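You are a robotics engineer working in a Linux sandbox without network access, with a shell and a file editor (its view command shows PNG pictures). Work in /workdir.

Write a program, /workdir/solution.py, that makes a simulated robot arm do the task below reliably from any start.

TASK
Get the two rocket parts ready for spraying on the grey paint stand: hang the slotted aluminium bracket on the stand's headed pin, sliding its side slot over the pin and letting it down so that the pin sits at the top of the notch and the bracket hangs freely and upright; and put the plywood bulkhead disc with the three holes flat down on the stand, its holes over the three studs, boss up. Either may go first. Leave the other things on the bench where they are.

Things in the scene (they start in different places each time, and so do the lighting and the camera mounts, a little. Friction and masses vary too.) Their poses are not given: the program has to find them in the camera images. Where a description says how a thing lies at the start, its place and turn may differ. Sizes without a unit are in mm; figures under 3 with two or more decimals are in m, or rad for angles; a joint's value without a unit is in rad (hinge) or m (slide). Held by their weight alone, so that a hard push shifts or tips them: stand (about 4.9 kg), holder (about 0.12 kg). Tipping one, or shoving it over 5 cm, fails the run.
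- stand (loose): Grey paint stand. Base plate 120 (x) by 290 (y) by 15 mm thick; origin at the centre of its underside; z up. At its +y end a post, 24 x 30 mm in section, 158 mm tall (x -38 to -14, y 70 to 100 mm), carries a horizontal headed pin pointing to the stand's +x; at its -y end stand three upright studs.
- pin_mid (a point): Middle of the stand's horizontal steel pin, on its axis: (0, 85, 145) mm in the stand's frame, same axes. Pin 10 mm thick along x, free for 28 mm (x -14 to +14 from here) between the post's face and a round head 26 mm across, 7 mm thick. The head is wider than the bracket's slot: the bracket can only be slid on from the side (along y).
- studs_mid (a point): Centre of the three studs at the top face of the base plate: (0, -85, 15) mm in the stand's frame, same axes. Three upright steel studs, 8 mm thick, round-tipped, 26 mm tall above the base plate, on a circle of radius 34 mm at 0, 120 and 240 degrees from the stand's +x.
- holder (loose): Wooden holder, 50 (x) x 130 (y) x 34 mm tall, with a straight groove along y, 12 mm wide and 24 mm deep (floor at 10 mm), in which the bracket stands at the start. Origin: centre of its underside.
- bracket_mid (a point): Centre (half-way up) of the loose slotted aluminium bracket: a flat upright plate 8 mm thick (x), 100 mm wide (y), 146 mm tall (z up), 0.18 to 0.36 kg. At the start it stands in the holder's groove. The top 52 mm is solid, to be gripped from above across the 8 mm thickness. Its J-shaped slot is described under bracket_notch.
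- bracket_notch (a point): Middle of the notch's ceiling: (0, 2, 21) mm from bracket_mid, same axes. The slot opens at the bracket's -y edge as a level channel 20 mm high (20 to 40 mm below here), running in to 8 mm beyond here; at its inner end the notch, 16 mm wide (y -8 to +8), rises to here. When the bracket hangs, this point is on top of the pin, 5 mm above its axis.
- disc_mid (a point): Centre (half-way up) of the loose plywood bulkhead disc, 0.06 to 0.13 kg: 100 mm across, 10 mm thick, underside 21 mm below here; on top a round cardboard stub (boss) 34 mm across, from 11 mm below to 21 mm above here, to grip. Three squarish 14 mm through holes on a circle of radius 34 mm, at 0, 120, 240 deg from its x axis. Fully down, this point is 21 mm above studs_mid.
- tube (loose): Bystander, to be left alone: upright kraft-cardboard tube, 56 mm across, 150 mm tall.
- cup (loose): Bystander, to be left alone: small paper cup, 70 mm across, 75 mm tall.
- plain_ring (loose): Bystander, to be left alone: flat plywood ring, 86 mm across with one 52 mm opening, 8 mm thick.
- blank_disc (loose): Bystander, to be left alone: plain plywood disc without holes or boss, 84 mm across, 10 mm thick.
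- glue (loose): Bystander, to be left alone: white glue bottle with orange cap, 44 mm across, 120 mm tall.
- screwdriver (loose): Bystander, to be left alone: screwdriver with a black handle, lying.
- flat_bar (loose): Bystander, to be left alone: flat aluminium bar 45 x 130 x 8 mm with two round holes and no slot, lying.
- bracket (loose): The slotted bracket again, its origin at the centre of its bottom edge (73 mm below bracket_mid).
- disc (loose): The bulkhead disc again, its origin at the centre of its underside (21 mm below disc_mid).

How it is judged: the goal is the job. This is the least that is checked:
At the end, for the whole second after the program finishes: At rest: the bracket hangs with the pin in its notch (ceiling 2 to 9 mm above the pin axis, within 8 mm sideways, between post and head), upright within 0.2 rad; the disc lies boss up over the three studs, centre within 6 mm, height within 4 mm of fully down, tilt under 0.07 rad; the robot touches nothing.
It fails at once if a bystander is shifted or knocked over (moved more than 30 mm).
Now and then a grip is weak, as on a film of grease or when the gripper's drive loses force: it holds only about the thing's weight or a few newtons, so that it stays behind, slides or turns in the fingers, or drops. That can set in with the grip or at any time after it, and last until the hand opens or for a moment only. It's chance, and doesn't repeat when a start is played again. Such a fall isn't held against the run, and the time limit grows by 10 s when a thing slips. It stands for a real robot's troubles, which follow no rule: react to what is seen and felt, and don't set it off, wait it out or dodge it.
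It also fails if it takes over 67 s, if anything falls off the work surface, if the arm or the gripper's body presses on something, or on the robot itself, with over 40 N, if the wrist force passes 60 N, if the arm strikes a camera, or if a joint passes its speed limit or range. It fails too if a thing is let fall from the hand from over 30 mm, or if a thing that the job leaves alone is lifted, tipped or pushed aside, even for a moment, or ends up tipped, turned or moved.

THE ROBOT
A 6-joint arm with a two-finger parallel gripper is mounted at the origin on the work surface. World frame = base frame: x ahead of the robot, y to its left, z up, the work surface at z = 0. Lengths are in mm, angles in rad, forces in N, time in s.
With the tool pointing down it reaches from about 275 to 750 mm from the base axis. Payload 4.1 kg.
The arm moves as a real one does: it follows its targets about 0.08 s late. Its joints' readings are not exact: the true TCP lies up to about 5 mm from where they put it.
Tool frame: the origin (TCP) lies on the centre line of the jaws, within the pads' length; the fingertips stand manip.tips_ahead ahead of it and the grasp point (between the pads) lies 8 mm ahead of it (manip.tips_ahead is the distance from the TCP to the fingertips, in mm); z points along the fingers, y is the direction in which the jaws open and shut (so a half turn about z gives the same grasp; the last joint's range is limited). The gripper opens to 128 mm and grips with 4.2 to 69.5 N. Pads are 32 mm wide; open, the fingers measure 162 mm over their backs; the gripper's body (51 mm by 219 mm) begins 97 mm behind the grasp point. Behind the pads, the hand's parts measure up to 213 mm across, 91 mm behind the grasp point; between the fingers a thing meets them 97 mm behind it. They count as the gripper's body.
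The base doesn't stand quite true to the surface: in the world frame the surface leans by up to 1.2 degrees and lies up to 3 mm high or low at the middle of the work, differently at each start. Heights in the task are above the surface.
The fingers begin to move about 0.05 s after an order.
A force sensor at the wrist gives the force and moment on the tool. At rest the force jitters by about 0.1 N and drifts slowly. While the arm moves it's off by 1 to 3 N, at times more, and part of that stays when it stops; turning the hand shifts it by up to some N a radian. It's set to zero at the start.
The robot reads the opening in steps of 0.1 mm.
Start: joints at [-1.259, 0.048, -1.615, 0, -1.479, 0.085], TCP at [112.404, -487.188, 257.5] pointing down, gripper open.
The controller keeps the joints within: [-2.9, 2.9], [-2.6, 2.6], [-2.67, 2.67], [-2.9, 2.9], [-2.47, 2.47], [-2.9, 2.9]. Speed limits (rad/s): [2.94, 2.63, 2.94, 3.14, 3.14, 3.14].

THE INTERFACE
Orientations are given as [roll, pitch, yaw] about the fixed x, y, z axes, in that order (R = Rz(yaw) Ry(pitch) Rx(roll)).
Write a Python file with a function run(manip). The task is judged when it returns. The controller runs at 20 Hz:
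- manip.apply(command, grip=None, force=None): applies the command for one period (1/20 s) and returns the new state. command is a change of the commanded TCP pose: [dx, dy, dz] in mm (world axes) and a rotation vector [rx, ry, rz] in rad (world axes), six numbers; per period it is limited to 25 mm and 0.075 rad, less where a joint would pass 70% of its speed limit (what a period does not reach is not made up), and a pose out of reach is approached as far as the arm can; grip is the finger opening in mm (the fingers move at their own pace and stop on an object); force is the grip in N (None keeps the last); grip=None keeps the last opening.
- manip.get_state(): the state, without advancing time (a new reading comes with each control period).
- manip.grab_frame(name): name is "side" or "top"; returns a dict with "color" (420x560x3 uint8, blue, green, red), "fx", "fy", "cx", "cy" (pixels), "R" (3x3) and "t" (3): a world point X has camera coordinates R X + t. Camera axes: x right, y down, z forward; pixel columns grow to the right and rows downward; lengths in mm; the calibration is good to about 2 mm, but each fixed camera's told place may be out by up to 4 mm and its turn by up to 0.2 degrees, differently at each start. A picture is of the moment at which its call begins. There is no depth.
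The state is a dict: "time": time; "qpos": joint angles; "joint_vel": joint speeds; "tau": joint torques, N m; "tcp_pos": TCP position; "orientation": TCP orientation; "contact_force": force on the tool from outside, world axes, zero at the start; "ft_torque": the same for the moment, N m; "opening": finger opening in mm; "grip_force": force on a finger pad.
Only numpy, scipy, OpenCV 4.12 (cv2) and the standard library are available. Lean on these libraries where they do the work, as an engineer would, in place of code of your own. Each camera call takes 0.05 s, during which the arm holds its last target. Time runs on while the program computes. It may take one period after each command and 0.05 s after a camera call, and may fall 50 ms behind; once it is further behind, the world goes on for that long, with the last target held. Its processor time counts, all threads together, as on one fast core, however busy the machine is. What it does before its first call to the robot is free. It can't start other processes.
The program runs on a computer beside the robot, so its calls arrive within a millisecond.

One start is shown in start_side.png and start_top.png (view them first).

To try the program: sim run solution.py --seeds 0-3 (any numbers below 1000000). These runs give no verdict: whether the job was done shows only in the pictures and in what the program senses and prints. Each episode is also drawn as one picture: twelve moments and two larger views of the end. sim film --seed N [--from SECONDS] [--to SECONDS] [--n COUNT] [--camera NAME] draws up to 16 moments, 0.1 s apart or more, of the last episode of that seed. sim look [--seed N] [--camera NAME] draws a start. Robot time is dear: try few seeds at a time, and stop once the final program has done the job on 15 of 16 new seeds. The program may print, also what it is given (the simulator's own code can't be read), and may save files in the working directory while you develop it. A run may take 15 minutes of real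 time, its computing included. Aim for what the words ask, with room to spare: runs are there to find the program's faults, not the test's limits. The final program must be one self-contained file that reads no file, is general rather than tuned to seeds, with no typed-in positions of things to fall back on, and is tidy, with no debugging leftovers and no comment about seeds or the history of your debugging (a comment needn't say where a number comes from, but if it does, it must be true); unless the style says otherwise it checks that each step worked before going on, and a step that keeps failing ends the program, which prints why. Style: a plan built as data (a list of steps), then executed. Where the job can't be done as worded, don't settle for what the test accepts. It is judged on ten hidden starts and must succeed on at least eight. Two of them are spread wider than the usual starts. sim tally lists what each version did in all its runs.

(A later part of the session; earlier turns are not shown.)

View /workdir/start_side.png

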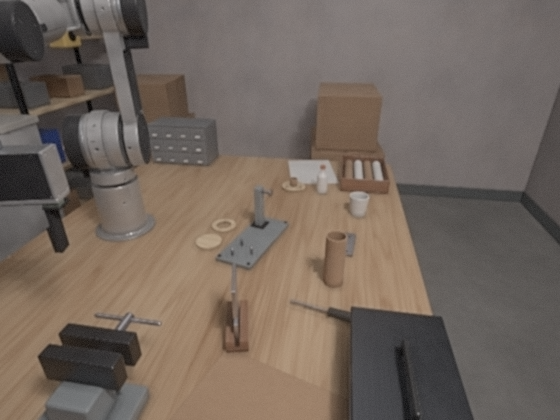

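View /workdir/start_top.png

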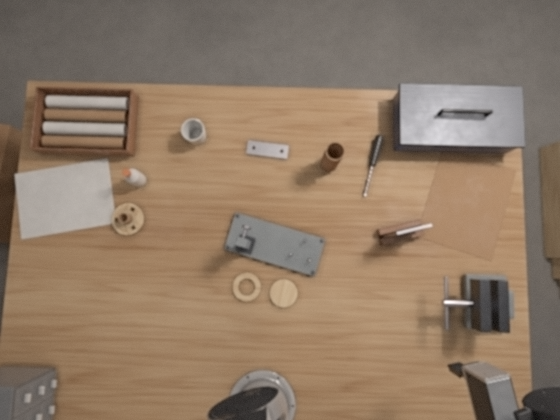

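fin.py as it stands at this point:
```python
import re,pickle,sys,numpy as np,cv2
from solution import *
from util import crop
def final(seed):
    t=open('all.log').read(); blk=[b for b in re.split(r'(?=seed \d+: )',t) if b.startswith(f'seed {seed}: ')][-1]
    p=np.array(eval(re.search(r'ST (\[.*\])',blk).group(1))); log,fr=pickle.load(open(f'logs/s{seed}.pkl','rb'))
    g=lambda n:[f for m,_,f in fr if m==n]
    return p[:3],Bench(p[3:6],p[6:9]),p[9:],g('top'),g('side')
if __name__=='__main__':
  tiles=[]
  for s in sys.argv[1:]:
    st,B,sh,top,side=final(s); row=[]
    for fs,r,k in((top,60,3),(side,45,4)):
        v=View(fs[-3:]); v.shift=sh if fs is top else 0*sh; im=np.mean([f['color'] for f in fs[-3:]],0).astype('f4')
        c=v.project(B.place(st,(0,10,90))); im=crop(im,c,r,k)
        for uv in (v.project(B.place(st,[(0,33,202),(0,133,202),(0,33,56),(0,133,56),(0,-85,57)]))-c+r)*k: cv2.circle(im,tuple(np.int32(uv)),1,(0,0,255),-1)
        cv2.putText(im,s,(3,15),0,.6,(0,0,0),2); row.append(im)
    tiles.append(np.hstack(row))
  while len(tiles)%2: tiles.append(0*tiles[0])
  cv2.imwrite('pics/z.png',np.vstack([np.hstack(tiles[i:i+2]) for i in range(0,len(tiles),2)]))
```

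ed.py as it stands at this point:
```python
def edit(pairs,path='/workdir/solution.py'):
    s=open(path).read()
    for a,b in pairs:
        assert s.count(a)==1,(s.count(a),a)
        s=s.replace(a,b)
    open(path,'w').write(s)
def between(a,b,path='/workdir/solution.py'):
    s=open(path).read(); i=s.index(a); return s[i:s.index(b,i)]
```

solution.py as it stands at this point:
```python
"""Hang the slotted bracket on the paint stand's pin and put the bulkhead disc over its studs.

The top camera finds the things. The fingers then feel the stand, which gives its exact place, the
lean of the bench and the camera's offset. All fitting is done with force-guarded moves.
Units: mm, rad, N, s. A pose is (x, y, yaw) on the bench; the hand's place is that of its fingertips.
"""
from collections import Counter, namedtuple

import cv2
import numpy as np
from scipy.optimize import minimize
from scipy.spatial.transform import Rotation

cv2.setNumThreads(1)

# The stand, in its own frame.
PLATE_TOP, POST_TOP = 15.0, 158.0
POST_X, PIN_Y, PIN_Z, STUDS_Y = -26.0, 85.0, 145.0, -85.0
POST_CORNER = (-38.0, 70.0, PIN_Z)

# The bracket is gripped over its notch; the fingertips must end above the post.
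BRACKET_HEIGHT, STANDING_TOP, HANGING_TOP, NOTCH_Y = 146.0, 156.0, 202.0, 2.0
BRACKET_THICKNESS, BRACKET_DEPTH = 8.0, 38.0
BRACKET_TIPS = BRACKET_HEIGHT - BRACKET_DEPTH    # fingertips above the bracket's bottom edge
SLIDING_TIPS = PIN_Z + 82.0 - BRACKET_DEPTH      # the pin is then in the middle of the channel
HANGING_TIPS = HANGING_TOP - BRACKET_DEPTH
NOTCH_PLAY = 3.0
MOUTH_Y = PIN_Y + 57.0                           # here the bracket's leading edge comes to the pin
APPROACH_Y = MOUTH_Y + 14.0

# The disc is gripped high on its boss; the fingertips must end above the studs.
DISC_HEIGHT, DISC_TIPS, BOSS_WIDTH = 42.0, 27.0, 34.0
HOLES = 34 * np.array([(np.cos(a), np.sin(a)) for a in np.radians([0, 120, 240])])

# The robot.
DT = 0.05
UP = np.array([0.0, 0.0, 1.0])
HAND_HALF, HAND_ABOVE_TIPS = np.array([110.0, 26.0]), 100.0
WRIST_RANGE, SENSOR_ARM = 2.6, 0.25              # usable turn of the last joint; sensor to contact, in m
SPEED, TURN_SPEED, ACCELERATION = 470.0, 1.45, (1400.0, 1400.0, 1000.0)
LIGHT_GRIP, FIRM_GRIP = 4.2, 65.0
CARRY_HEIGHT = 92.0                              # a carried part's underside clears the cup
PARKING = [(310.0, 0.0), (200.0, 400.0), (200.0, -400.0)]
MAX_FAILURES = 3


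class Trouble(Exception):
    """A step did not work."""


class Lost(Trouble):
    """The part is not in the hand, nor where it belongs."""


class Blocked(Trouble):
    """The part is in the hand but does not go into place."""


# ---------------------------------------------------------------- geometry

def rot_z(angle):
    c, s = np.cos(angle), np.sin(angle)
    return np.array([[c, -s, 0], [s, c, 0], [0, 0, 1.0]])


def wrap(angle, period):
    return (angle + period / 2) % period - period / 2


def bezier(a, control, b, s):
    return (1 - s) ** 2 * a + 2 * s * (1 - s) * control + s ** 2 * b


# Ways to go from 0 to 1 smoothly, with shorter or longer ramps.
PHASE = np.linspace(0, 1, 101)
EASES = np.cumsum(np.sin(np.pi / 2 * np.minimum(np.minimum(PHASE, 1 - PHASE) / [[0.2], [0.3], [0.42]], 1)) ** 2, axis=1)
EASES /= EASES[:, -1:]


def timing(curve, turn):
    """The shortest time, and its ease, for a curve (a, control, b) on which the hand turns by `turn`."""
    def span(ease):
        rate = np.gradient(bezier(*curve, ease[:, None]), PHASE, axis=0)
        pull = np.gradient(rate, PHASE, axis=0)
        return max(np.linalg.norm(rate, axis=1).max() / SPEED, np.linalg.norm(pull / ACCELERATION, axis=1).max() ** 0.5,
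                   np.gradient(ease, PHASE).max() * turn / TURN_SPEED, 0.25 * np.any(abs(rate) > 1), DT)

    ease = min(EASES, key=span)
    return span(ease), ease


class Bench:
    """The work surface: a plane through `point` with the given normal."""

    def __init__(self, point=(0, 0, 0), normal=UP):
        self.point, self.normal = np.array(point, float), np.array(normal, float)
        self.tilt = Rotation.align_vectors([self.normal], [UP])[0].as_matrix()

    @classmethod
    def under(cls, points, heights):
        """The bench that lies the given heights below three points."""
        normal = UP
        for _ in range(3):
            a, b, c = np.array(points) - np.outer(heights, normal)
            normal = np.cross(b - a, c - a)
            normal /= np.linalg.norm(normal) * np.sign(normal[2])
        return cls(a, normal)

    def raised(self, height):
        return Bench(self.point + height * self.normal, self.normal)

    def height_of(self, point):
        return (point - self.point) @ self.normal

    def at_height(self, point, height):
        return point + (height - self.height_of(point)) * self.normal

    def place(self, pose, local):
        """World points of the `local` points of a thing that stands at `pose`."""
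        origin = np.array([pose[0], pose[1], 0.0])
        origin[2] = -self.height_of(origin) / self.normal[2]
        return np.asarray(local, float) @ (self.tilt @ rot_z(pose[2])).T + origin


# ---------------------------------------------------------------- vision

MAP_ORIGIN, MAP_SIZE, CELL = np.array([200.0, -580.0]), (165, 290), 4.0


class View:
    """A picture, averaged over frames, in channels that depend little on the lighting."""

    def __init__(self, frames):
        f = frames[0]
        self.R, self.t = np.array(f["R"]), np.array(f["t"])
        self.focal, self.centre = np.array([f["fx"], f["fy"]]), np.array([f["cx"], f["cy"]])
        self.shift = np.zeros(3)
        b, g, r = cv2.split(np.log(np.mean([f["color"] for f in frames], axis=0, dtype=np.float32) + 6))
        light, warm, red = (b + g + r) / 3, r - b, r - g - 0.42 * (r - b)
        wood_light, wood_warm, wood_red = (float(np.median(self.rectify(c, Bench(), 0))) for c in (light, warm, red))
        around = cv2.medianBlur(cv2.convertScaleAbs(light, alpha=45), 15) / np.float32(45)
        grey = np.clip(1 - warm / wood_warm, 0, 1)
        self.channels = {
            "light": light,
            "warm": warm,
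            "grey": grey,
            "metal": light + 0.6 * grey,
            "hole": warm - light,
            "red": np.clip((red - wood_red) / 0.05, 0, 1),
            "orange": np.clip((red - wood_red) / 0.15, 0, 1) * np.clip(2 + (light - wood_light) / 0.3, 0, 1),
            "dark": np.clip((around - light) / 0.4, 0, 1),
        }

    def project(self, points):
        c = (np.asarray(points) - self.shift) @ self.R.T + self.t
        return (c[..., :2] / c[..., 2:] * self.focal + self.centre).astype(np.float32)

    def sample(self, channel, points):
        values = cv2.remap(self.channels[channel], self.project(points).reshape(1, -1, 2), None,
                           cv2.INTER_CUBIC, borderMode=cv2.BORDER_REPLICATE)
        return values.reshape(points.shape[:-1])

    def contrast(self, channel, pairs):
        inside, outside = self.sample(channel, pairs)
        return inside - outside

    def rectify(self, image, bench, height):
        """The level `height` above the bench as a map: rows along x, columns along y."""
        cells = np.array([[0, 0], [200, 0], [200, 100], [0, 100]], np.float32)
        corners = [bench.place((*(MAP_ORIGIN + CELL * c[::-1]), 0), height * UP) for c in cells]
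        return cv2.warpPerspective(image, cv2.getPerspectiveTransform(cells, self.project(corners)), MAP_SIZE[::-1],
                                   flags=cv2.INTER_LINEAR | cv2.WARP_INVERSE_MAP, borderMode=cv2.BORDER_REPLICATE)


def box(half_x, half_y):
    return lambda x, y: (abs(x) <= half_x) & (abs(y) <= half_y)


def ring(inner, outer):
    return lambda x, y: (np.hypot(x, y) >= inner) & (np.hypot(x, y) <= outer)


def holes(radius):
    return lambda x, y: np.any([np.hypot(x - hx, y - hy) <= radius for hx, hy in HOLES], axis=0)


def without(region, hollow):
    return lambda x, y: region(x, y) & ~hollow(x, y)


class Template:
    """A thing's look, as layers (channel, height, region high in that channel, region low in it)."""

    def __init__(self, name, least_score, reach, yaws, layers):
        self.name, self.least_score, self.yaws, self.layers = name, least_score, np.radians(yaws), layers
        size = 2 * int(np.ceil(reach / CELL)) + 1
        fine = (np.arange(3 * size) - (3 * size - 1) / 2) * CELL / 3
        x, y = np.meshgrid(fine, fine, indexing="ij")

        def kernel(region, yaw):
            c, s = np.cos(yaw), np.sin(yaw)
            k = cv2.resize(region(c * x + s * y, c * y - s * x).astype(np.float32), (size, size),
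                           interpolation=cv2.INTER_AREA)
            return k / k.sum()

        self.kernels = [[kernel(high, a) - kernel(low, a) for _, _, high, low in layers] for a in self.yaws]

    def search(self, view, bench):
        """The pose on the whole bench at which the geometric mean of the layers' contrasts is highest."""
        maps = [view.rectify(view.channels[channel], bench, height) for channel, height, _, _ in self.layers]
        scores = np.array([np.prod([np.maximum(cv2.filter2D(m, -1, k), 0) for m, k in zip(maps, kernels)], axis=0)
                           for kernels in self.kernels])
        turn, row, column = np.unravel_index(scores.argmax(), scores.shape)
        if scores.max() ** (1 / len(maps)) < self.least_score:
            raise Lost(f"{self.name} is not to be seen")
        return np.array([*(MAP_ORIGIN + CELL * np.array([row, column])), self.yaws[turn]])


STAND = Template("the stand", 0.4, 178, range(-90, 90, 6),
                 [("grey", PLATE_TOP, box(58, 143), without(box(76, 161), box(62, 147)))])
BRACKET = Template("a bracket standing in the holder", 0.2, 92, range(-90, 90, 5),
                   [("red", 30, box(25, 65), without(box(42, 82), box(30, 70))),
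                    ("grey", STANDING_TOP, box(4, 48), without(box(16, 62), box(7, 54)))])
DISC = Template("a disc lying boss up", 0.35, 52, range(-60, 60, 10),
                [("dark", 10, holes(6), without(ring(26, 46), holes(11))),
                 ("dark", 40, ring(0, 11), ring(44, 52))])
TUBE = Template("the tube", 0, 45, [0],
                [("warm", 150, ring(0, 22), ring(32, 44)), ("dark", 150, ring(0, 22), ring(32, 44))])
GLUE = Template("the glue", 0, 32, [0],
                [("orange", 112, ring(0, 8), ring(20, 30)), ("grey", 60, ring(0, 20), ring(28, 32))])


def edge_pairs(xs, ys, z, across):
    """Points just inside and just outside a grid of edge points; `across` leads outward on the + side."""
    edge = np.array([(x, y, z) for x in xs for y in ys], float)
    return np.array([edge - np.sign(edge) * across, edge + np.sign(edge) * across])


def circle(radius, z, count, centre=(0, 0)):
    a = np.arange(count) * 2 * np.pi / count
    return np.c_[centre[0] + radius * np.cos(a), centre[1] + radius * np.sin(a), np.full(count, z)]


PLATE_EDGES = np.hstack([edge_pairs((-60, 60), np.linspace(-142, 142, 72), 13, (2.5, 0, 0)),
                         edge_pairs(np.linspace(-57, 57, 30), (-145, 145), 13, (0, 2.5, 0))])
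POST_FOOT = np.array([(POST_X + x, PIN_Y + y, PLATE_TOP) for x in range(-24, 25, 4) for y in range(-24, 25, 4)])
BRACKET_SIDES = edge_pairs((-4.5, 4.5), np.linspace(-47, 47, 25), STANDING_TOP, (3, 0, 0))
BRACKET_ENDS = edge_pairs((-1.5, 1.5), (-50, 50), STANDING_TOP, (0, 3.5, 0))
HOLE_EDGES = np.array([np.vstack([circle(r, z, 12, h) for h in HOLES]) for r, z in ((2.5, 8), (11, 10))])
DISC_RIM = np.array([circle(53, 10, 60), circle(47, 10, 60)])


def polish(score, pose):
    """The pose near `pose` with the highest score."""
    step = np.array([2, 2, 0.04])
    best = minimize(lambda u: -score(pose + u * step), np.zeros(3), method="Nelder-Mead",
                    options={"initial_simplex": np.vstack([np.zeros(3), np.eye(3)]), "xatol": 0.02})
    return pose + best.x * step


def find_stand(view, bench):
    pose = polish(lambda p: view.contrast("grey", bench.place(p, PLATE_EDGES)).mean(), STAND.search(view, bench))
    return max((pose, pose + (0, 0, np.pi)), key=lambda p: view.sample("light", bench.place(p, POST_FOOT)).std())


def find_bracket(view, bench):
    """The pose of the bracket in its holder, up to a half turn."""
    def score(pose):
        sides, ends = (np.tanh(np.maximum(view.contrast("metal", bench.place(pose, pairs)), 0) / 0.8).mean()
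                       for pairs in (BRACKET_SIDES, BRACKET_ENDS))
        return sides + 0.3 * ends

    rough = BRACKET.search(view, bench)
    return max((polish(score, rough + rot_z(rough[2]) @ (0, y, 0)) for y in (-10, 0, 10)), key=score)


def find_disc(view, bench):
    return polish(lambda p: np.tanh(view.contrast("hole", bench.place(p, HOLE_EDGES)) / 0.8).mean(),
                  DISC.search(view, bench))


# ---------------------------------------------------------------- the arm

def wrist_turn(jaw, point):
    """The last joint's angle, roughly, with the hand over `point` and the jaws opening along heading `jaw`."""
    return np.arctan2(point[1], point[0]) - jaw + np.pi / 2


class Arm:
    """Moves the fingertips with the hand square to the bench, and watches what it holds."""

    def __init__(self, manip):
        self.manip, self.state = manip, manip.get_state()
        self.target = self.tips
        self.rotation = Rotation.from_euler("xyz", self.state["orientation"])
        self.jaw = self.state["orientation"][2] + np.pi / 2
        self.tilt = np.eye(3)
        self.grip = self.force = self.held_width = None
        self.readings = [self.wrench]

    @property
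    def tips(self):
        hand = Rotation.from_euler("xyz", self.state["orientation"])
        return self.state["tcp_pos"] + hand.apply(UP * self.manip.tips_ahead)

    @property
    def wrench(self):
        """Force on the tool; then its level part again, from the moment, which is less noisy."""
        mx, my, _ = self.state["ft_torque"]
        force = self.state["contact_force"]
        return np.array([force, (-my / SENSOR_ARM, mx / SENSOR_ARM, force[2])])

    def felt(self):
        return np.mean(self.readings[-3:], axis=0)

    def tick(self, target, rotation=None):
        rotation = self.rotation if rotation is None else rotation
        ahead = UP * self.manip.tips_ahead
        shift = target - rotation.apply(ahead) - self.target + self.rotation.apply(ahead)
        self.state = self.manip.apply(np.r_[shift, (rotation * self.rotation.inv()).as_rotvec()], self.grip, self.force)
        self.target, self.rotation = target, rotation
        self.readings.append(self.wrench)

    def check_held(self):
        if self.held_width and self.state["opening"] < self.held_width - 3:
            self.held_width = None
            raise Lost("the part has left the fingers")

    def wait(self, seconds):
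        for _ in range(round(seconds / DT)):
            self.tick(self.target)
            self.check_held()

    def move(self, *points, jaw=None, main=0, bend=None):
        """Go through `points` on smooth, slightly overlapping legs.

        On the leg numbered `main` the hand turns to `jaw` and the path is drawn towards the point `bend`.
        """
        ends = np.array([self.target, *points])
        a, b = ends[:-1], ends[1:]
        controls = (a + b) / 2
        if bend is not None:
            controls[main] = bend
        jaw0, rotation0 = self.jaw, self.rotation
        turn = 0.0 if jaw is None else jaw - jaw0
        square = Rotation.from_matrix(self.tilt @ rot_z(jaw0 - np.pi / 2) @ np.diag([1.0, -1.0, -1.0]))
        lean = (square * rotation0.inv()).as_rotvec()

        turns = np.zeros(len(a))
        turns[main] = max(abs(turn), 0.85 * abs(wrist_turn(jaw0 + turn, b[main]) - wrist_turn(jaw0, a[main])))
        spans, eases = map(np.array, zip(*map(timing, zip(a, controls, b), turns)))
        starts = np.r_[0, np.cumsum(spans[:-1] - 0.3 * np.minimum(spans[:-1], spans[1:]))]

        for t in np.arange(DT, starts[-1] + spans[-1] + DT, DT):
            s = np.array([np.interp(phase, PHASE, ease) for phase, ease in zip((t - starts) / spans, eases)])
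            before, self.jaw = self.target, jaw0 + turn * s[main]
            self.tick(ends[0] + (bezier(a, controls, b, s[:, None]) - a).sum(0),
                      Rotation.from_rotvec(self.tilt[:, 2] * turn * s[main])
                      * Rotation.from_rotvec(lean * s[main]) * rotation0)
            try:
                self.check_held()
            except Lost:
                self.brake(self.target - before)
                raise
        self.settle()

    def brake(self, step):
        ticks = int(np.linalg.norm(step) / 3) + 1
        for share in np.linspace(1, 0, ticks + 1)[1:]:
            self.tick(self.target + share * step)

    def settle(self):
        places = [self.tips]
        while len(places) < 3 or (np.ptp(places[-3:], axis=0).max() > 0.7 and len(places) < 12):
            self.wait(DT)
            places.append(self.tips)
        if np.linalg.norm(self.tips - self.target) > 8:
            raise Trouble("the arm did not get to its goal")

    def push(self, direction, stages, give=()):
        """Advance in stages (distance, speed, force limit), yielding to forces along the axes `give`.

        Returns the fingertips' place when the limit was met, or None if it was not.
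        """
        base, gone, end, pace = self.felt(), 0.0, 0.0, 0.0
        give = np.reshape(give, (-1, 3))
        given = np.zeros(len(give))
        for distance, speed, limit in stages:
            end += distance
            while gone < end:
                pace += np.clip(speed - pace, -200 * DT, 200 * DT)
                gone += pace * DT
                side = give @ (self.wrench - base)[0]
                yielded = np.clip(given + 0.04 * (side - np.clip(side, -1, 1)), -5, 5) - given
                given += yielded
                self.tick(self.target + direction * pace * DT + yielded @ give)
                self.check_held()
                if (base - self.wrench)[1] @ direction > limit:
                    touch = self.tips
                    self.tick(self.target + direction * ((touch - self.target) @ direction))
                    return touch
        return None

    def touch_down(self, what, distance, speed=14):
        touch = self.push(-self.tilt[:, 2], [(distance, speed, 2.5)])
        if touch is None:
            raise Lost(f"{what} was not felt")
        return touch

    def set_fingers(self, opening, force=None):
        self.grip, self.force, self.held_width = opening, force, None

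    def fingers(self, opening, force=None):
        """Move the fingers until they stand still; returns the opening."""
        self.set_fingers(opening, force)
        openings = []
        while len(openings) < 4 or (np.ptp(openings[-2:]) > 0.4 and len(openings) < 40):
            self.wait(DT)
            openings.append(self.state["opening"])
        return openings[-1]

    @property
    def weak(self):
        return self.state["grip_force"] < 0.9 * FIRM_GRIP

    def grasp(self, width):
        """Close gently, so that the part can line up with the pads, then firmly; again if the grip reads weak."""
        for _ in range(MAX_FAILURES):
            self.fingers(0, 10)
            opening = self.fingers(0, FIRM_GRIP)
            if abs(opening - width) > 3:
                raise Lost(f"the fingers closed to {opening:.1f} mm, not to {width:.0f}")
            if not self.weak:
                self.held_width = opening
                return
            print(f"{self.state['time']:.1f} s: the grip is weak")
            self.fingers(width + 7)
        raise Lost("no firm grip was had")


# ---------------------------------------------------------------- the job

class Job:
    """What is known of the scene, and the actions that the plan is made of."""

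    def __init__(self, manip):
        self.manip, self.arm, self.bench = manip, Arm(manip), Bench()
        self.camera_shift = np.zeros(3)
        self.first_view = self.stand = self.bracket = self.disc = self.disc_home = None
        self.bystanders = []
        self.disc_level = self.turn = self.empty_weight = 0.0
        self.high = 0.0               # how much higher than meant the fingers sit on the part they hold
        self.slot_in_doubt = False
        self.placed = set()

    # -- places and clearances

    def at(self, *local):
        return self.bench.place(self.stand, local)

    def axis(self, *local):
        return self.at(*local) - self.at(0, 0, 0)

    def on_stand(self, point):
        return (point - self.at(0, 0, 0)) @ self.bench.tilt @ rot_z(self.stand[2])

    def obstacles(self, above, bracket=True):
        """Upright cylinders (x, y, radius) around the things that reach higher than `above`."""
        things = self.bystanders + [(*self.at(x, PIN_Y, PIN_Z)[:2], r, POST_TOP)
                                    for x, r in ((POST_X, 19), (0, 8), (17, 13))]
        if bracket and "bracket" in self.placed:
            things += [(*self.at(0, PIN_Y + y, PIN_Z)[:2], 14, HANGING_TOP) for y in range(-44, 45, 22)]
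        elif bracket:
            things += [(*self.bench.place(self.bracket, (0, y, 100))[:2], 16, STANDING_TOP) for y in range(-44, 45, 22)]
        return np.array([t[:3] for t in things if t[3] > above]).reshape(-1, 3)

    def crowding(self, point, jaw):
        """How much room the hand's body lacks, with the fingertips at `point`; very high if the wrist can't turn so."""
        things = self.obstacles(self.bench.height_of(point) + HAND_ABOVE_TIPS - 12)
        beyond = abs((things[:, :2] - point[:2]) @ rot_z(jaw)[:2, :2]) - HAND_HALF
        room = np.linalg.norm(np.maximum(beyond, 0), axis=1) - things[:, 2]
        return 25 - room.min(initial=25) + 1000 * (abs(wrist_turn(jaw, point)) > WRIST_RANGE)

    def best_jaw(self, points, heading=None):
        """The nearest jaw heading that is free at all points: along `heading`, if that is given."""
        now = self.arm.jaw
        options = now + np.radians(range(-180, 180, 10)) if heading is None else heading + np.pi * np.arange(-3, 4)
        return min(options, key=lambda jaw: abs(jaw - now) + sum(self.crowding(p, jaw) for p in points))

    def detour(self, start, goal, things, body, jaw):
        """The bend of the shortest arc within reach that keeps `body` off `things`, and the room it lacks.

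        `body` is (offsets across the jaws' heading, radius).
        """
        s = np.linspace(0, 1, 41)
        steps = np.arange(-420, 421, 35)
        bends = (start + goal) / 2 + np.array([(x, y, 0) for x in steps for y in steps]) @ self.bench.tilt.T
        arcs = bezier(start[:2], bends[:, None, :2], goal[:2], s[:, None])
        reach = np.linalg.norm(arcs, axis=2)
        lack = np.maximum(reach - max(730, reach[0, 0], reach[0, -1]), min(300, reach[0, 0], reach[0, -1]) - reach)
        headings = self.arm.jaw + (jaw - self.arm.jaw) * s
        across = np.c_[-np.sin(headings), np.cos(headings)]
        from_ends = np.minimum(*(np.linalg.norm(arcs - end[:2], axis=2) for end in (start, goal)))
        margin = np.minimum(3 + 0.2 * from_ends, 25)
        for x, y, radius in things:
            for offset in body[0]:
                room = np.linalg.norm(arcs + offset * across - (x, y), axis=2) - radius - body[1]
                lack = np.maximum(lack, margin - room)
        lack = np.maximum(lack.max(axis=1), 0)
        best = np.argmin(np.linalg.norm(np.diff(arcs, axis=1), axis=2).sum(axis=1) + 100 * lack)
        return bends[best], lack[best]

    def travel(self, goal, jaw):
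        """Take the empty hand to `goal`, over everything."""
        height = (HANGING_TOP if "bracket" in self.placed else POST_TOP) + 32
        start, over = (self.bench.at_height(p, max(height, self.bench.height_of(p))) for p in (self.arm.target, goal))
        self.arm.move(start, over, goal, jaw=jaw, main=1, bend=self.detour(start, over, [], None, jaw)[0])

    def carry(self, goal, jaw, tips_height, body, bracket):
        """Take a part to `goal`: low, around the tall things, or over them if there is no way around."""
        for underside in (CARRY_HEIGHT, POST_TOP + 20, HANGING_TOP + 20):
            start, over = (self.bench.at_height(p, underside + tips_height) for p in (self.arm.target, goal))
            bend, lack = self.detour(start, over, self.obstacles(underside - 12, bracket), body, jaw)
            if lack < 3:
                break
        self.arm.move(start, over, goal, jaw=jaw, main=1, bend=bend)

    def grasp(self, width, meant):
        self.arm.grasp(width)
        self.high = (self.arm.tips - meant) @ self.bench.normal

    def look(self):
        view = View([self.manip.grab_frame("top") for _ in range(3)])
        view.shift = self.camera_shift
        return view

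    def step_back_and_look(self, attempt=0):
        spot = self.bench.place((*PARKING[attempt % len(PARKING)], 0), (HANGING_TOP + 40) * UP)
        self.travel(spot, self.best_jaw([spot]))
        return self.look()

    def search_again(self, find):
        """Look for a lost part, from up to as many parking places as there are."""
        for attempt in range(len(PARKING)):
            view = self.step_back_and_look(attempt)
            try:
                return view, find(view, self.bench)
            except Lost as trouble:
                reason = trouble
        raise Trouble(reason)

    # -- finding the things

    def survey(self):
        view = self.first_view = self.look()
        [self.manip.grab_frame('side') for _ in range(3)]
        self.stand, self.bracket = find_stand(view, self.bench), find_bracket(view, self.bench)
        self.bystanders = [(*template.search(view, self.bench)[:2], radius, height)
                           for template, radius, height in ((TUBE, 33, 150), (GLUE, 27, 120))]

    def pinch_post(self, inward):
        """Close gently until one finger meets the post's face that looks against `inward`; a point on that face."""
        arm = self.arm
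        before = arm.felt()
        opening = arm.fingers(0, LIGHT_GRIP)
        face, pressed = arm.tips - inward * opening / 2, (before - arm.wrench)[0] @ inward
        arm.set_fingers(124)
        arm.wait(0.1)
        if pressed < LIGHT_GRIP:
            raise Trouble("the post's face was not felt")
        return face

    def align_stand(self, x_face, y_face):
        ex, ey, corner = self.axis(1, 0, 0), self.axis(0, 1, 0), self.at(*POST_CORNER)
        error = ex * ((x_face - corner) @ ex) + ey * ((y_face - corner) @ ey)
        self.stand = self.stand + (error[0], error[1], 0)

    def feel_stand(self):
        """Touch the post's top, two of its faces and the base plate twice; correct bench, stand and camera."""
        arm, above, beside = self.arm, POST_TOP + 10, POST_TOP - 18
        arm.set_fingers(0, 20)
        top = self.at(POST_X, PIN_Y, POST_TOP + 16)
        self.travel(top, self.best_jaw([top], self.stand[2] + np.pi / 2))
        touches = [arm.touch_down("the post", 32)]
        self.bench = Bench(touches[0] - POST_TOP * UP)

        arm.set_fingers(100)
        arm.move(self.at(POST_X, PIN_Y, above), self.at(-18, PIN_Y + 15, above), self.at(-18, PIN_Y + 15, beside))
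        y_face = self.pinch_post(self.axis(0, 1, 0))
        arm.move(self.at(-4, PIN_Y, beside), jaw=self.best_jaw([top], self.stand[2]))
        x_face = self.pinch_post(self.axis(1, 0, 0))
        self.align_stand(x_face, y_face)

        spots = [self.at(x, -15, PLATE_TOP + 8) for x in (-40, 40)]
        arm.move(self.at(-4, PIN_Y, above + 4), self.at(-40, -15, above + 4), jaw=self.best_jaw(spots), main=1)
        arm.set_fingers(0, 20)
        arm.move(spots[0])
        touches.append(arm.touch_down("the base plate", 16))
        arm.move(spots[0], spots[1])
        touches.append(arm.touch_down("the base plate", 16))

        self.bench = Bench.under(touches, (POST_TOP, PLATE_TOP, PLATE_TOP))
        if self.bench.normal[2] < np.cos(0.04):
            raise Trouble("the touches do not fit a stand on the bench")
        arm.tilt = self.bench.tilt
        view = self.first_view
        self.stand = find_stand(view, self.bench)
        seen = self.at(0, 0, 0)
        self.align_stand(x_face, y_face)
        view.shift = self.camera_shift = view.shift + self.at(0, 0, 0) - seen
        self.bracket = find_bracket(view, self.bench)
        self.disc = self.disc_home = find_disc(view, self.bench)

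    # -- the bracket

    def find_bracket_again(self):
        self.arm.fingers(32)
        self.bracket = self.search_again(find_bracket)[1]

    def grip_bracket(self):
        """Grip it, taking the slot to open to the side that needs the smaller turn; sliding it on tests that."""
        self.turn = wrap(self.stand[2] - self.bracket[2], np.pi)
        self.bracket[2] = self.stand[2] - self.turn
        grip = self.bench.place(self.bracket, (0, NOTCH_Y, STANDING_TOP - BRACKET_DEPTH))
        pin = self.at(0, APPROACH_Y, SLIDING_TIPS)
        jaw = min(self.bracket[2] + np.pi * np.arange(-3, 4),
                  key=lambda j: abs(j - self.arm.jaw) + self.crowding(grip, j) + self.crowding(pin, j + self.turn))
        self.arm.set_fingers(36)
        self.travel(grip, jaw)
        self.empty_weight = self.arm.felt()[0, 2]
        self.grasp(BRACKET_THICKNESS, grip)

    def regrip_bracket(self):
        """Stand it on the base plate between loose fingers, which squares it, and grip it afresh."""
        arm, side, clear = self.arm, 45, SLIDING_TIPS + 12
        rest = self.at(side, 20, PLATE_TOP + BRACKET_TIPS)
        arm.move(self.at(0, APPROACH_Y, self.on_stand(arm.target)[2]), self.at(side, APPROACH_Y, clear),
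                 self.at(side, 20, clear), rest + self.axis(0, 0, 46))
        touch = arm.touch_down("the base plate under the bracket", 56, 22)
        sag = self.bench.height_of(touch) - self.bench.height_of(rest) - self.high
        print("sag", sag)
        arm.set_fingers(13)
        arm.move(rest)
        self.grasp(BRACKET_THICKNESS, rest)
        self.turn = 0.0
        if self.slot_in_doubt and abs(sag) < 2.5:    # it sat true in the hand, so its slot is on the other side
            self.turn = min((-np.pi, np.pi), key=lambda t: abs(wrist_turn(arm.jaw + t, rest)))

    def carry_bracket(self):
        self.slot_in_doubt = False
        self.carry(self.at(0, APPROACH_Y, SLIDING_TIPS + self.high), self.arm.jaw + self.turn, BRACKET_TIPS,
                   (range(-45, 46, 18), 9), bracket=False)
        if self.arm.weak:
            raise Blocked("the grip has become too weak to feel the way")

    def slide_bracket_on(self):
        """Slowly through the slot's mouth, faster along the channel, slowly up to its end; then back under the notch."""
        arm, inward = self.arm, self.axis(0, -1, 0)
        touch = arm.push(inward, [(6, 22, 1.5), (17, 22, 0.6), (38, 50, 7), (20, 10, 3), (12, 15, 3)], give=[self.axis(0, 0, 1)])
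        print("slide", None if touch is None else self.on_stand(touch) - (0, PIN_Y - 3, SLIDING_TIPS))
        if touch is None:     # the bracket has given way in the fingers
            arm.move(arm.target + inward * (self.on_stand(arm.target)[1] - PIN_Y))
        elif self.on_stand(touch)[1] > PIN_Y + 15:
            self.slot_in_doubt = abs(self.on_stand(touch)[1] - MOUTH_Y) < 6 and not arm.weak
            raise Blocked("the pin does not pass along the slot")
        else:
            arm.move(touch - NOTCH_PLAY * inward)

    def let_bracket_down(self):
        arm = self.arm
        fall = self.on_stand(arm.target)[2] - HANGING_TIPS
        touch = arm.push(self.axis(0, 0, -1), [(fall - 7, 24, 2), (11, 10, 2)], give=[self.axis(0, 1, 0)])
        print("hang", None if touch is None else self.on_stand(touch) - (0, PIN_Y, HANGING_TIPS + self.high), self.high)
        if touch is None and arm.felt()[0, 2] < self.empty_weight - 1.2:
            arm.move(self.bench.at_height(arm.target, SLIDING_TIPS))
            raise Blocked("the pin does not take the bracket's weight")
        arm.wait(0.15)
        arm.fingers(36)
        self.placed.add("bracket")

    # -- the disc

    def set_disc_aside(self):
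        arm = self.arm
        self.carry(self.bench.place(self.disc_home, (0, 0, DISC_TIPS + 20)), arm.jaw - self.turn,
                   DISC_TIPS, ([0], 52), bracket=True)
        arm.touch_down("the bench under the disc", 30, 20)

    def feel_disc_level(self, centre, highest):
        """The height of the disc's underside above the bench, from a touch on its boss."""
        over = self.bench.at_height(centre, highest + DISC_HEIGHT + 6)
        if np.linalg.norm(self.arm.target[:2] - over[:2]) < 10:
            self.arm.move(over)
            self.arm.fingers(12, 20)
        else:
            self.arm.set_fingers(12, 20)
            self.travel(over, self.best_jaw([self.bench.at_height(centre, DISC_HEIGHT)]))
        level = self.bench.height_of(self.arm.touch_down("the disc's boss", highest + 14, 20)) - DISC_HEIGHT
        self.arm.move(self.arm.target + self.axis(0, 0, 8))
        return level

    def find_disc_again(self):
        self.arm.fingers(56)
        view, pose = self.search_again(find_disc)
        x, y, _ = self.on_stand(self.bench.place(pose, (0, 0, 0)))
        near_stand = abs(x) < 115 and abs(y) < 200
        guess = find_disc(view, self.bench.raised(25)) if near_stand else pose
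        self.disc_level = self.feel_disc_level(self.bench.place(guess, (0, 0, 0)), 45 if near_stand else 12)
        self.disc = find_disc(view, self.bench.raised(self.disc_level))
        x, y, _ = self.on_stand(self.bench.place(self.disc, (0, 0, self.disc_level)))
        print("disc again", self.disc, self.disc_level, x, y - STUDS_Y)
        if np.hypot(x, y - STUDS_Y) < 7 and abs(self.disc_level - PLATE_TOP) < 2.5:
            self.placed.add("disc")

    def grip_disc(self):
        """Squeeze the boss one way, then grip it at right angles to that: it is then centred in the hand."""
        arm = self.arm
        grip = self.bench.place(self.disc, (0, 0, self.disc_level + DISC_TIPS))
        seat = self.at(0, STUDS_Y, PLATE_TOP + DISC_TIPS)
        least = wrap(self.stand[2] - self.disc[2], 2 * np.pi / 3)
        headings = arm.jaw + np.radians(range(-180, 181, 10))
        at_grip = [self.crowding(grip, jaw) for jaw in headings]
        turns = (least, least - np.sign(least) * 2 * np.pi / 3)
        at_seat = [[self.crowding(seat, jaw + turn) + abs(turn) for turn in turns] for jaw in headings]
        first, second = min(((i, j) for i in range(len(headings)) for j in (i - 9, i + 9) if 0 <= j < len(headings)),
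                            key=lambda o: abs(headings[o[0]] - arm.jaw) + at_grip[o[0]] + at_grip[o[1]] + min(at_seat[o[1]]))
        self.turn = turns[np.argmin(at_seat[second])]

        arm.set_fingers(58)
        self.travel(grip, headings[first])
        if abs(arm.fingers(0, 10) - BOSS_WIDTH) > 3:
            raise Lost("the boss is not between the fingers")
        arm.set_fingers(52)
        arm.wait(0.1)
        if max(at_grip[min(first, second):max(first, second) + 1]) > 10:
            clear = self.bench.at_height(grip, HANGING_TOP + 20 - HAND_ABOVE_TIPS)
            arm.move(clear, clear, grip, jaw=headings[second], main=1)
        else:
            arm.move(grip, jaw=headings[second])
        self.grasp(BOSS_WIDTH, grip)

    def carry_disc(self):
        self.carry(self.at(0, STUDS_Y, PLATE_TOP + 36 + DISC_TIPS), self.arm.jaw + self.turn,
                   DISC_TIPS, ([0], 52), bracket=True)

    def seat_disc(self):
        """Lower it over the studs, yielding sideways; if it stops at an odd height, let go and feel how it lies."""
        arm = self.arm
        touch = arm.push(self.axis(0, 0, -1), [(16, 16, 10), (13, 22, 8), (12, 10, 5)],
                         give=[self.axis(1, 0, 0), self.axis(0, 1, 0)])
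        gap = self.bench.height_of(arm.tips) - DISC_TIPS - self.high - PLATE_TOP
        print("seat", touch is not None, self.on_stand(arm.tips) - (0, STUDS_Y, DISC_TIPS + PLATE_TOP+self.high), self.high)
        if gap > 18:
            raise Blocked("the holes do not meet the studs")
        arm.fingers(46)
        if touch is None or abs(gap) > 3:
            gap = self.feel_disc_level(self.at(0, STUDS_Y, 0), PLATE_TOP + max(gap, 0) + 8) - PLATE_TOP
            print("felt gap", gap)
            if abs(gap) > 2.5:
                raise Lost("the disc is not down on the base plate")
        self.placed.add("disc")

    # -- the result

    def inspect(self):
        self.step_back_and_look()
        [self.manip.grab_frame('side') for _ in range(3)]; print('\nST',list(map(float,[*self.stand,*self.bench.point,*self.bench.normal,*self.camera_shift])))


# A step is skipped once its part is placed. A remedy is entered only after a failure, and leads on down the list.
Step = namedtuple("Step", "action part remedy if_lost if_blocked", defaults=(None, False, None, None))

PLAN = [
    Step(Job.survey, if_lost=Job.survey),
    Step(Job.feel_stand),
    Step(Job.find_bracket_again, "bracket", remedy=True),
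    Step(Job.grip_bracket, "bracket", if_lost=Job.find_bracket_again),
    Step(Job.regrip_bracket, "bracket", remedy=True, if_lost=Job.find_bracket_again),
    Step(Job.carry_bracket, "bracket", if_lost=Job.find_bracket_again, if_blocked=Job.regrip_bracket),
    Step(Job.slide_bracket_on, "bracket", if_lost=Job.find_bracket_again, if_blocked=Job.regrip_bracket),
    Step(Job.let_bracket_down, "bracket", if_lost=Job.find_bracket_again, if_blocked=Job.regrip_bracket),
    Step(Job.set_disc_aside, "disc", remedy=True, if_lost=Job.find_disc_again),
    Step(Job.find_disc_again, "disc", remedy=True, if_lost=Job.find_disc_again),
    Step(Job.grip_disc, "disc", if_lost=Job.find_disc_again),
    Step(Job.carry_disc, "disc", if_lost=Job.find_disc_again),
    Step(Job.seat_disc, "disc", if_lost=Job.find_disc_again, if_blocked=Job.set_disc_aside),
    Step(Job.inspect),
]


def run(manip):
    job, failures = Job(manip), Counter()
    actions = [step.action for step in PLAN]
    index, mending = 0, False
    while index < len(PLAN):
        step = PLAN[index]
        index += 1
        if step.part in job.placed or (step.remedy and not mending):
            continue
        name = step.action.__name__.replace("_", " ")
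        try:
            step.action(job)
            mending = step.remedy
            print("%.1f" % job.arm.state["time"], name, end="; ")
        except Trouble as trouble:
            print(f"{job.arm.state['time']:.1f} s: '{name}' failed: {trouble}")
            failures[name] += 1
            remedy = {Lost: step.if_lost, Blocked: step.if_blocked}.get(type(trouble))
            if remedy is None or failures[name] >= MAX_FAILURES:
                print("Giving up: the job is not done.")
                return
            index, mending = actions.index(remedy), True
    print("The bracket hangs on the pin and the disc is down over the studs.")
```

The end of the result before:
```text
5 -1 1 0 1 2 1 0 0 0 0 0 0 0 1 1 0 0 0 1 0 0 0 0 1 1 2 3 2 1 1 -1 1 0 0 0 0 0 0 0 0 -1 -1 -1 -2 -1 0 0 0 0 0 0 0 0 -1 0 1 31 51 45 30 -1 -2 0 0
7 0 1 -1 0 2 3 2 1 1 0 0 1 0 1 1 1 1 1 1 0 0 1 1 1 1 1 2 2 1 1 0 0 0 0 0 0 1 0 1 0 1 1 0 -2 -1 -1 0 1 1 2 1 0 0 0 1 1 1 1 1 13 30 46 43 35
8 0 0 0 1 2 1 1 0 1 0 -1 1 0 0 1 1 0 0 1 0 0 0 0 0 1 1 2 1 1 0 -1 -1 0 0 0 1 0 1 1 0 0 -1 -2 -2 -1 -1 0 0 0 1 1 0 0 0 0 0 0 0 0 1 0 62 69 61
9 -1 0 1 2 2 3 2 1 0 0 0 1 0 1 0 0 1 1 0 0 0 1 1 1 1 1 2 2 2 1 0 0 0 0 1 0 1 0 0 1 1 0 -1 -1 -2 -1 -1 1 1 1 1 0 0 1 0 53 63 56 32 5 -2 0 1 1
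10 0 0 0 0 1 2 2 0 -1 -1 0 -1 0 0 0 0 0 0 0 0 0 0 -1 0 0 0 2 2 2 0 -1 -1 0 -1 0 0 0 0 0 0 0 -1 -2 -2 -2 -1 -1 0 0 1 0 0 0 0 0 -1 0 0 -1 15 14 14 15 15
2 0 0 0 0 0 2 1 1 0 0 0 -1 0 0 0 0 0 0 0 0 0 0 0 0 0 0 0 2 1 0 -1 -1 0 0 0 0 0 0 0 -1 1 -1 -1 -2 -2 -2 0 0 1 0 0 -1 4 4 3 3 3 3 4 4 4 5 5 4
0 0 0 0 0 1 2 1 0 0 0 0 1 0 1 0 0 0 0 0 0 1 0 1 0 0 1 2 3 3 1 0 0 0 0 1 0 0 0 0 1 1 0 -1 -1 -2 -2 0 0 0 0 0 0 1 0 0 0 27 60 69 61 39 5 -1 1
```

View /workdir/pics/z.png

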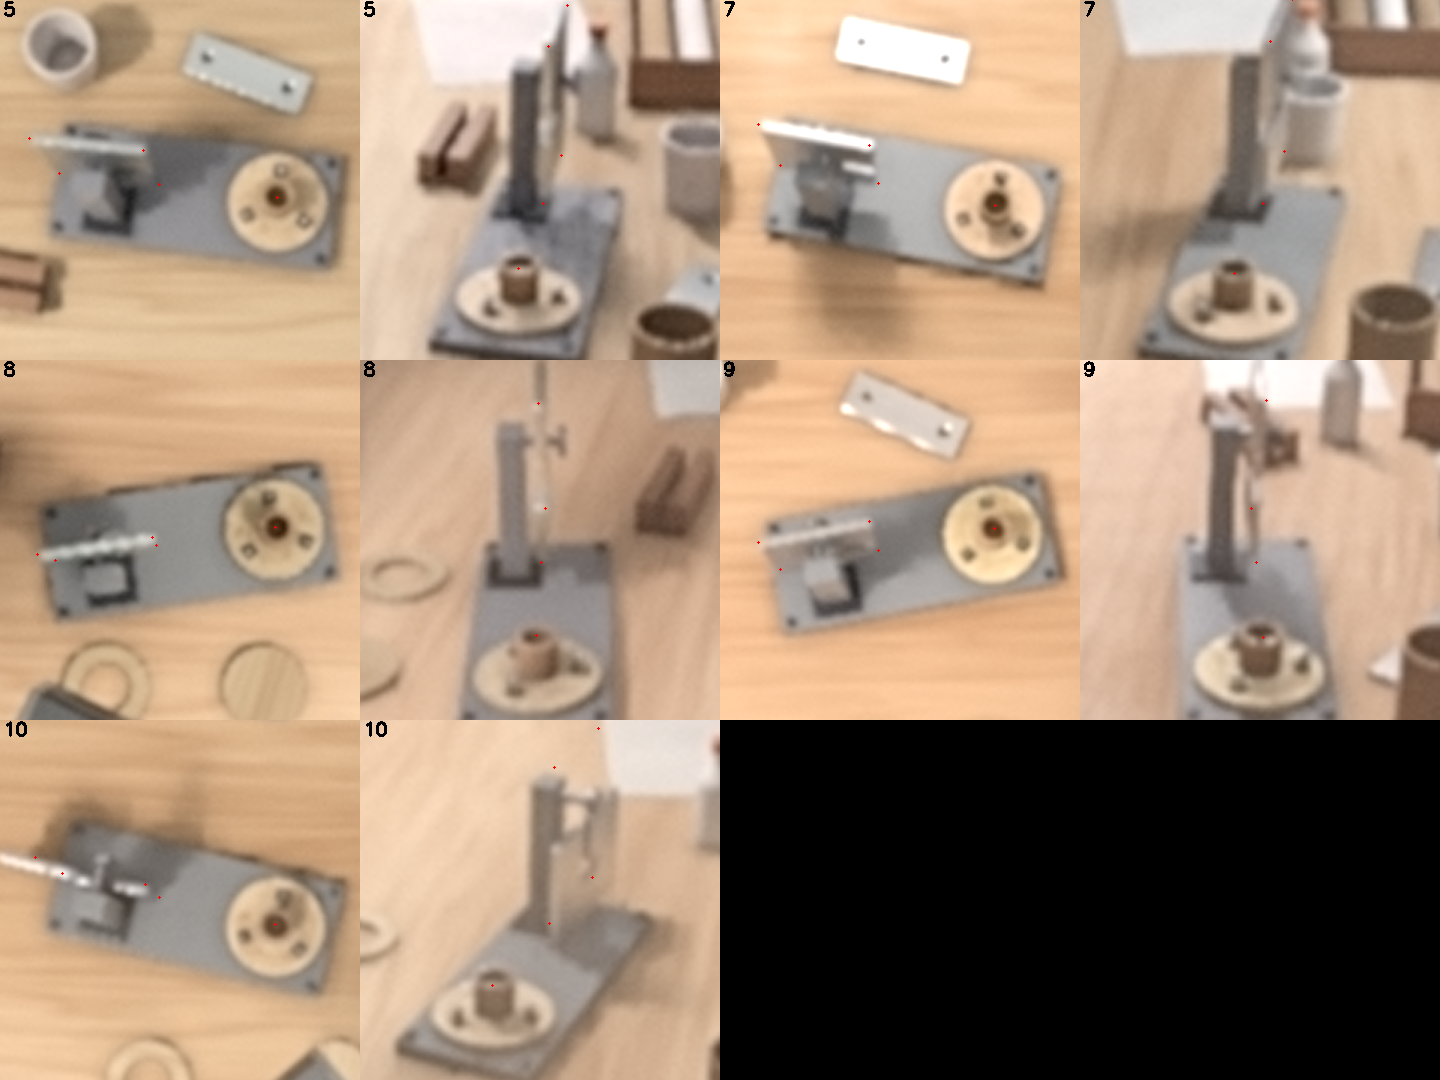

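```bash
cd /workdir; cat > hc.py <<'E'
from fin import *
np.set_printoptions(precision=2,suppress=True)
for s in sys.argv[1:]:
    st,B,sh,top,side=final(s); out=[]
    for fs in (top[-3:],top[:3]):
        v=View(fs); v.shift=sh; Bh=B.raised(46)
        def parts(p):
            sd=np.tanh(np.maximum(v.contrast('metal',Bh.place(p,BRACKET_SIDES)),0)/.4).reshape(2,-1)
            en=np.tanh(np.maximum(v.contrast('metal',Bh.place(p,BRACKET_ENDS)),0)/.4).reshape(2,2).mean(0)
            return sd.mean(),sd.min(0).mean(),en
        sc=lambda p:parts(p)[0]+.3*parts(p)[2].mean()
        p0=lambda x,y:np.r_[(B.place(st,(x,83+y,46))-Bh.place((0,0,0),(0,0,0))*0)[:2],st[2]]
        p=max((polish(sc,p0(x,y)) for x in(-4,4) for y in(-6,6)),key=sc)
        loc=(Bh.place(p,(0,0,156))-B.place(st,(0,83,202)))@B.tilt@rot_z(st[2])
        d=polish(lambda p:v.contrast('grey',B.raised(15).place(p,DISC_RIM)).mean(),np.r_[B.place(st,(0,-85,15))[:2],0])
        out+=[loc[:2],round(p[2]-st[2],2),np.hstack(parts(p)),'|',(d[:2]-B.place(st,(0,-85,15))[:2]),round(float(v.contrast('grey',B.raised(15).place(d,DISC_RIM)).mean()),2),'||']
    print(s,*out)
E
python3 hc.py 5 7 8 9 10
```

```text
5 [ 0.21 -2.27] 0.02 [0.77 0.69 0.84 0.65] | [-3.22  4.3 ] 0.2 || [ 8.11 -6.68] 0.17 [0.28 0.09 0.24 0.  ] | [-0.27 12.39] -0.03 ||
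7 [ 1.02 -1.73] 0.0 [0.89 0.84 0.71 0.82] | [-3.18 -0.22] 0.2 || [  6.77 -35.13] 0.0 [0.24 0.05 0.05 0.59] | [-0.16 15.36] -0.02 ||
8 [-1.21 -1.64] 0.01 [0.81 0.76 0.6  0.85] | [0.72 5.66] 0.19 || [ -4.85 -10.14] -0.01 [0.19 0.02 0.02 0.63] | [-4.09 16.48] -0.03 ||
9 [-0.78 -1.46] -0.01 [0.61 0.47 0.58 0.53] | [-1.26  9.08] 0.17 || [ 9.48 -6.83] 0.11 [0.3  0.08 0.1  0.51] | [-4.07 11.33] -0.03 ||
10 [-7.33 -1.73] 0.02 [0.71 0.64 0.73 0.09] | [0.78 7.04] 0.14 || [ 10.82 -22.26] 0.34 [0.09 0.01 0.   0.62] | [0.97 8.84] -0.02 ||
```

```bash
cd /workdir; python3 - <<'E'
from ed import *
edit([
("DISC_RIM = np.array([circle(53, 10, 60), circle(47, 10, 60)])\n",""),
("POST_CORNER = (-38.0, 70.0, PIN_Z)","POST_WIDTH, HEAD_SPAN, HEAD_SPAN_X = 30.0, 59.0, -8.5    # along y; along x over post and head, and its middle"),
(between("    def pinch_post","    def feel_stand"),'''    def pinch(self, along, width):
        """Close gently on something fixed of known width; where its middle lies on the jaws' axis `along`."""
        arm = self.arm
        before = arm.felt()
        slack = arm.fingers(0, LIGHT_GRIP) - width
        middle = arm.tips + along * np.sign((arm.wrench - before)[0] @ along) * slack / 2
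        arm.set_fingers(120)
        arm.wait(0.1)
        if not -2 < slack < 45:
            raise Trouble("the post is not between the fingers")
        return middle

    def align_stand(self, x_middle, y_middle):
        ex, ey, expected = self.axis(1, 0, 0), self.axis(0, 1, 0), self.at(HEAD_SPAN_X, PIN_Y, PIN_Z)
        error = ex * ((x_middle - expected) @ ex) + ey * ((y_middle - expected) @ ey)
        self.stand = self.stand + (error[0], error[1], 0)

'''),
(between("        arm.set_fingers(100)\n        arm.move(self.at(POST_X","        arm.set_fingers(0, 20)\n        arm.move(spots"),'''        arm.move(self.at(POST_X, PIN_Y, above))
        arm.set_fingers(76)
        arm.wait(0.2)
        arm.move(self.at(-18, PIN_Y, beside))
        y_middle = self.pinch(self.axis(0, 1, 0), POST_WIDTH)
        self.align_stand(self.at(HEAD_SPAN_X, PIN_Y, PIN_Z), y_middle)
        arm.move(self.at(HEAD_SPAN_X, PIN_Y, beside), jaw=self.best_jaw([top], self.stand[2]))
        x_middle = self.pinch(self.axis(1, 0, 0), HEAD_SPAN)
        self.align_stand(x_middle, y_middle)

        spots = [self.at(x, -15, PLATE_TOP + 8) for x in (-40, 40)]
        arm.move(self.at(HEAD_SPAN_X, PIN_Y, above + 4), self.at(-40, -15, above + 4), jaw=self.best_jaw(spots), main=1)
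'''),
("        self.align_stand(x_face, y_face)\n        view","        self.align_stand(x_middle, y_middle)\n        view"),
("Touch the post's top, two of its faces and the base plate twice;","Touch the post's top, pinch it both ways, touch the base plate twice;"),
(between("def find_bracket(view","def find_disc"),'''def top_edge_marks(view, bench, pose):
    """How clearly (0 to 1) a standing bracket's top edge shows at each point of its sides and of its ends."""
    return [np.tanh(np.maximum(view.contrast("metal", bench.place(pose, pairs)), 0) / 0.6)
            for pairs in (BRACKET_SIDES, BRACKET_ENDS)]


def fit_top_edge(view, bench, rough, offsets):
    def score(pose):
        sides, ends = top_edge_marks(view, bench, pose)
        return sides.mean() + 0.3 * ends.mean()

    return max((polish(score, rough + rot_z(rough[2]) @ (x, y, 0)) for x, y in offsets), key=score)


def find_bracket(view, bench):
    """The pose of the bracket in its holder, up to a half turn."""
    return fit_top_edge(view, bench, BRACKET.search(view, bench), [(0, -10), (0, 0), (0, 10)])


'''),
("NOTCH_PLAY = 3.0","NOTCH_PLAY, FEELER = 3.3, 0.45                   # FEELER: a force that even a slippery grip passes on"),
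(between("    def find_bracket_again","    def grip_bracket"),'''    def hangs(self, view):
        """Whether the bracket's top edge is seen where it is when the bracket hangs upright."""
        level = self.bench.raised(HANGING_TOP - STANDING_TOP)
        expected = np.array([*self.at(0, PIN_Y - NOTCH_Y, HANGING_TOP - STANDING_TOP)[:2], self.stand[2]])
        pose = fit_top_edge(view, level, expected, [(-4, 0), (4, 0)])
        sides, ends = top_edge_marks(view, level, pose)
        print("hangs", rot_z(-pose[2]) @ (pose - expected), sides.reshape(2, -1).min(0).mean(), ends.reshape(2, 2).mean(0))
        return (np.all(abs(rot_z(-pose[2]) @ (pose - expected)) < (12, 9, 0.2))
                and sides.reshape(2, -1).min(0).mean() > 0.15 and ends.reshape(2, 2).mean(0).min() > 0.1)

    def find_bracket_again(self):
        self.arm.fingers(32)
        view, pose = self.search_again(lambda view, bench: None if self.hangs(view) else find_bracket(view, bench))
        if pose is None:
            self.placed.add("bracket")
        else:
            self.bracket = pose

'''),
(between("    def slide_bracket_on","    # -- the disc"),'''    def slide_bracket_on(self):
        """Slowly through the slot's mouth, faster along the channel, and slowly up to its end."""
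        arm = self.arm
        touch = arm.push(self.axis(0, -1, 0), [(6, 22, 1.5), (17, 22, 0.6), (34, 50, 6), (7, 12, 3), (24, 12, FEELER)],
                         give=[self.axis(0, 0, 1)])
        y = self.on_stand(arm.tips)[1]
        print("slide", touch is not None, self.on_stand(arm.tips) - (0, PIN_Y - 3, SLIDING_TIPS + self.high))
        if y > PIN_Y + 15:
            self.slot_in_doubt = abs(y - MOUTH_Y) < 6 and not arm.weak
            self.back_off("the pin does not pass along the slot")

    def back_off(self, reason):
        """Take the bracket off the pin again, unless the pin turns out to be caught in the notch."""
        arm = self.arm
        y = self.on_stand(arm.target)[1]
        caught = arm.push(self.axis(0, 1, 0), [(8, 20, 4), (APPROACH_Y - y - 8, 45, 6)], give=[self.axis(0, 0, 1)])
        if caught is None:
            raise Blocked(reason)
        if self.on_stand(caught)[1] > PIN_Y + 20:
            raise Trouble("the bracket is jammed on the pin")

    def lower_bracket(self):
        """Step back from the wall ahead and lower the bracket until the pin bears it; returns how far it went down."""
        arm = self.arm
        start = self.on_stand(arm.target)[2]
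        fall = start - HANGING_TIPS - self.high
        touch = arm.push(self.axis(0, 0, -1), [(fall - 6, 24, 2), (10, 10, 2)], give=[self.axis(0, 1, 0)])
        print("hang", touch is not None, self.on_stand(arm.tips) - (0, PIN_Y, HANGING_TIPS + self.high), self.high)
        if touch is None and arm.felt()[0, 2] < self.empty_weight - 1.2:
            arm.move(arm.target + self.axis(0, 0, fall + 4))
            self.back_off("the pin does not take the bracket's weight")
        return start - self.on_stand(arm.target)[2]

    def let_bracket_down(self):
        """Let go only with the pin in the notch: the bracket has gone well down, or it is caught both ways."""
        arm, outward = self.arm, self.axis(0, 1, 0)
        for _ in range(MAX_FAILURES):
            arm.move(arm.target + NOTCH_PLAY * outward)
            if self.lower_bracket() > 13:
                break
            arm.move(arm.target + self.axis(0, 0, 2))
            if arm.push(outward, [(11, 12, FEELER)]) is not None:
                print("caught")
                arm.move(arm.target - NOTCH_PLAY * outward)
                self.lower_bracket()
                break
            arm.push(-outward, [(10, 25, 2), (22, 12, FEELER)], give=[self.axis(0, 0, 1)])
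        else:
            self.back_off("the notch was not found")
        arm.wait(0.15)
        arm.fingers(36)
        self.placed.add("bracket")

'''),
('"""Step back from the wall ahead and lower the','"""Lower the'),
("""        arm.move(self.at(0, APPROACH_Y, self.on_stand(arm.target)[2]), self.at(side, APPROACH_Y, clear),
                 self.at(side, 20, clear), rest + self.axis(0, 0, 46))""","""        arm.move(self.at(side, APPROACH_Y, clear), self.at(side, 20, clear), rest + self.axis(0, 0, 46))"""),
("        self.step_back_and_look()\n","        view = self.step_back_and_look()\n"),
("*self.camera_shift])))\n","""*self.camera_shift])))
        if not self.hangs(view):
            raise Trouble("the bracket is not seen hanging upright")
        disc = find_disc(view, self.bench.raised(PLATE_TOP))
        print("disc", disc[:2] - self.at(0, STUDS_Y, PLATE_TOP)[:2])
        if np.linalg.norm(disc[:2] - self.at(0, STUDS_Y, PLATE_TOP)[:2]) > 7:
            raise Trouble("the disc is not seen over the studs")
"""),
])
E
python3 - <<'E'
from fin import *
import solution
for s in (5,7,8,9,10):
    st,B,sh,top,side=final(s); v=View(top[-3:]); v.shift=sh
    for th in (0.35,0.3,0.25,.2,0):
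        DISC.least_score=th
        try: d=find_disc(v,B.raised(15)); break
        except Lost: pass
    print(s,th,d[:2]-B.place(st,(0,-85,15))[:2],wrap(d[2]-st[2],2.094))
E
```

```text
5 0.35 [  5.88190022 151.60673174] 0.5872375382475199
7 0.35 [2.2075259  1.11673586] -0.04160720299215792
8 0.35 [1.08678485 0.82847987] 0.02227496586381772
9 0.35 [0.29962808 0.4108757 ] 0.005949893136820261
10 0.35 [ 1.06216268 -1.02841289] 0.019834842725384494
```

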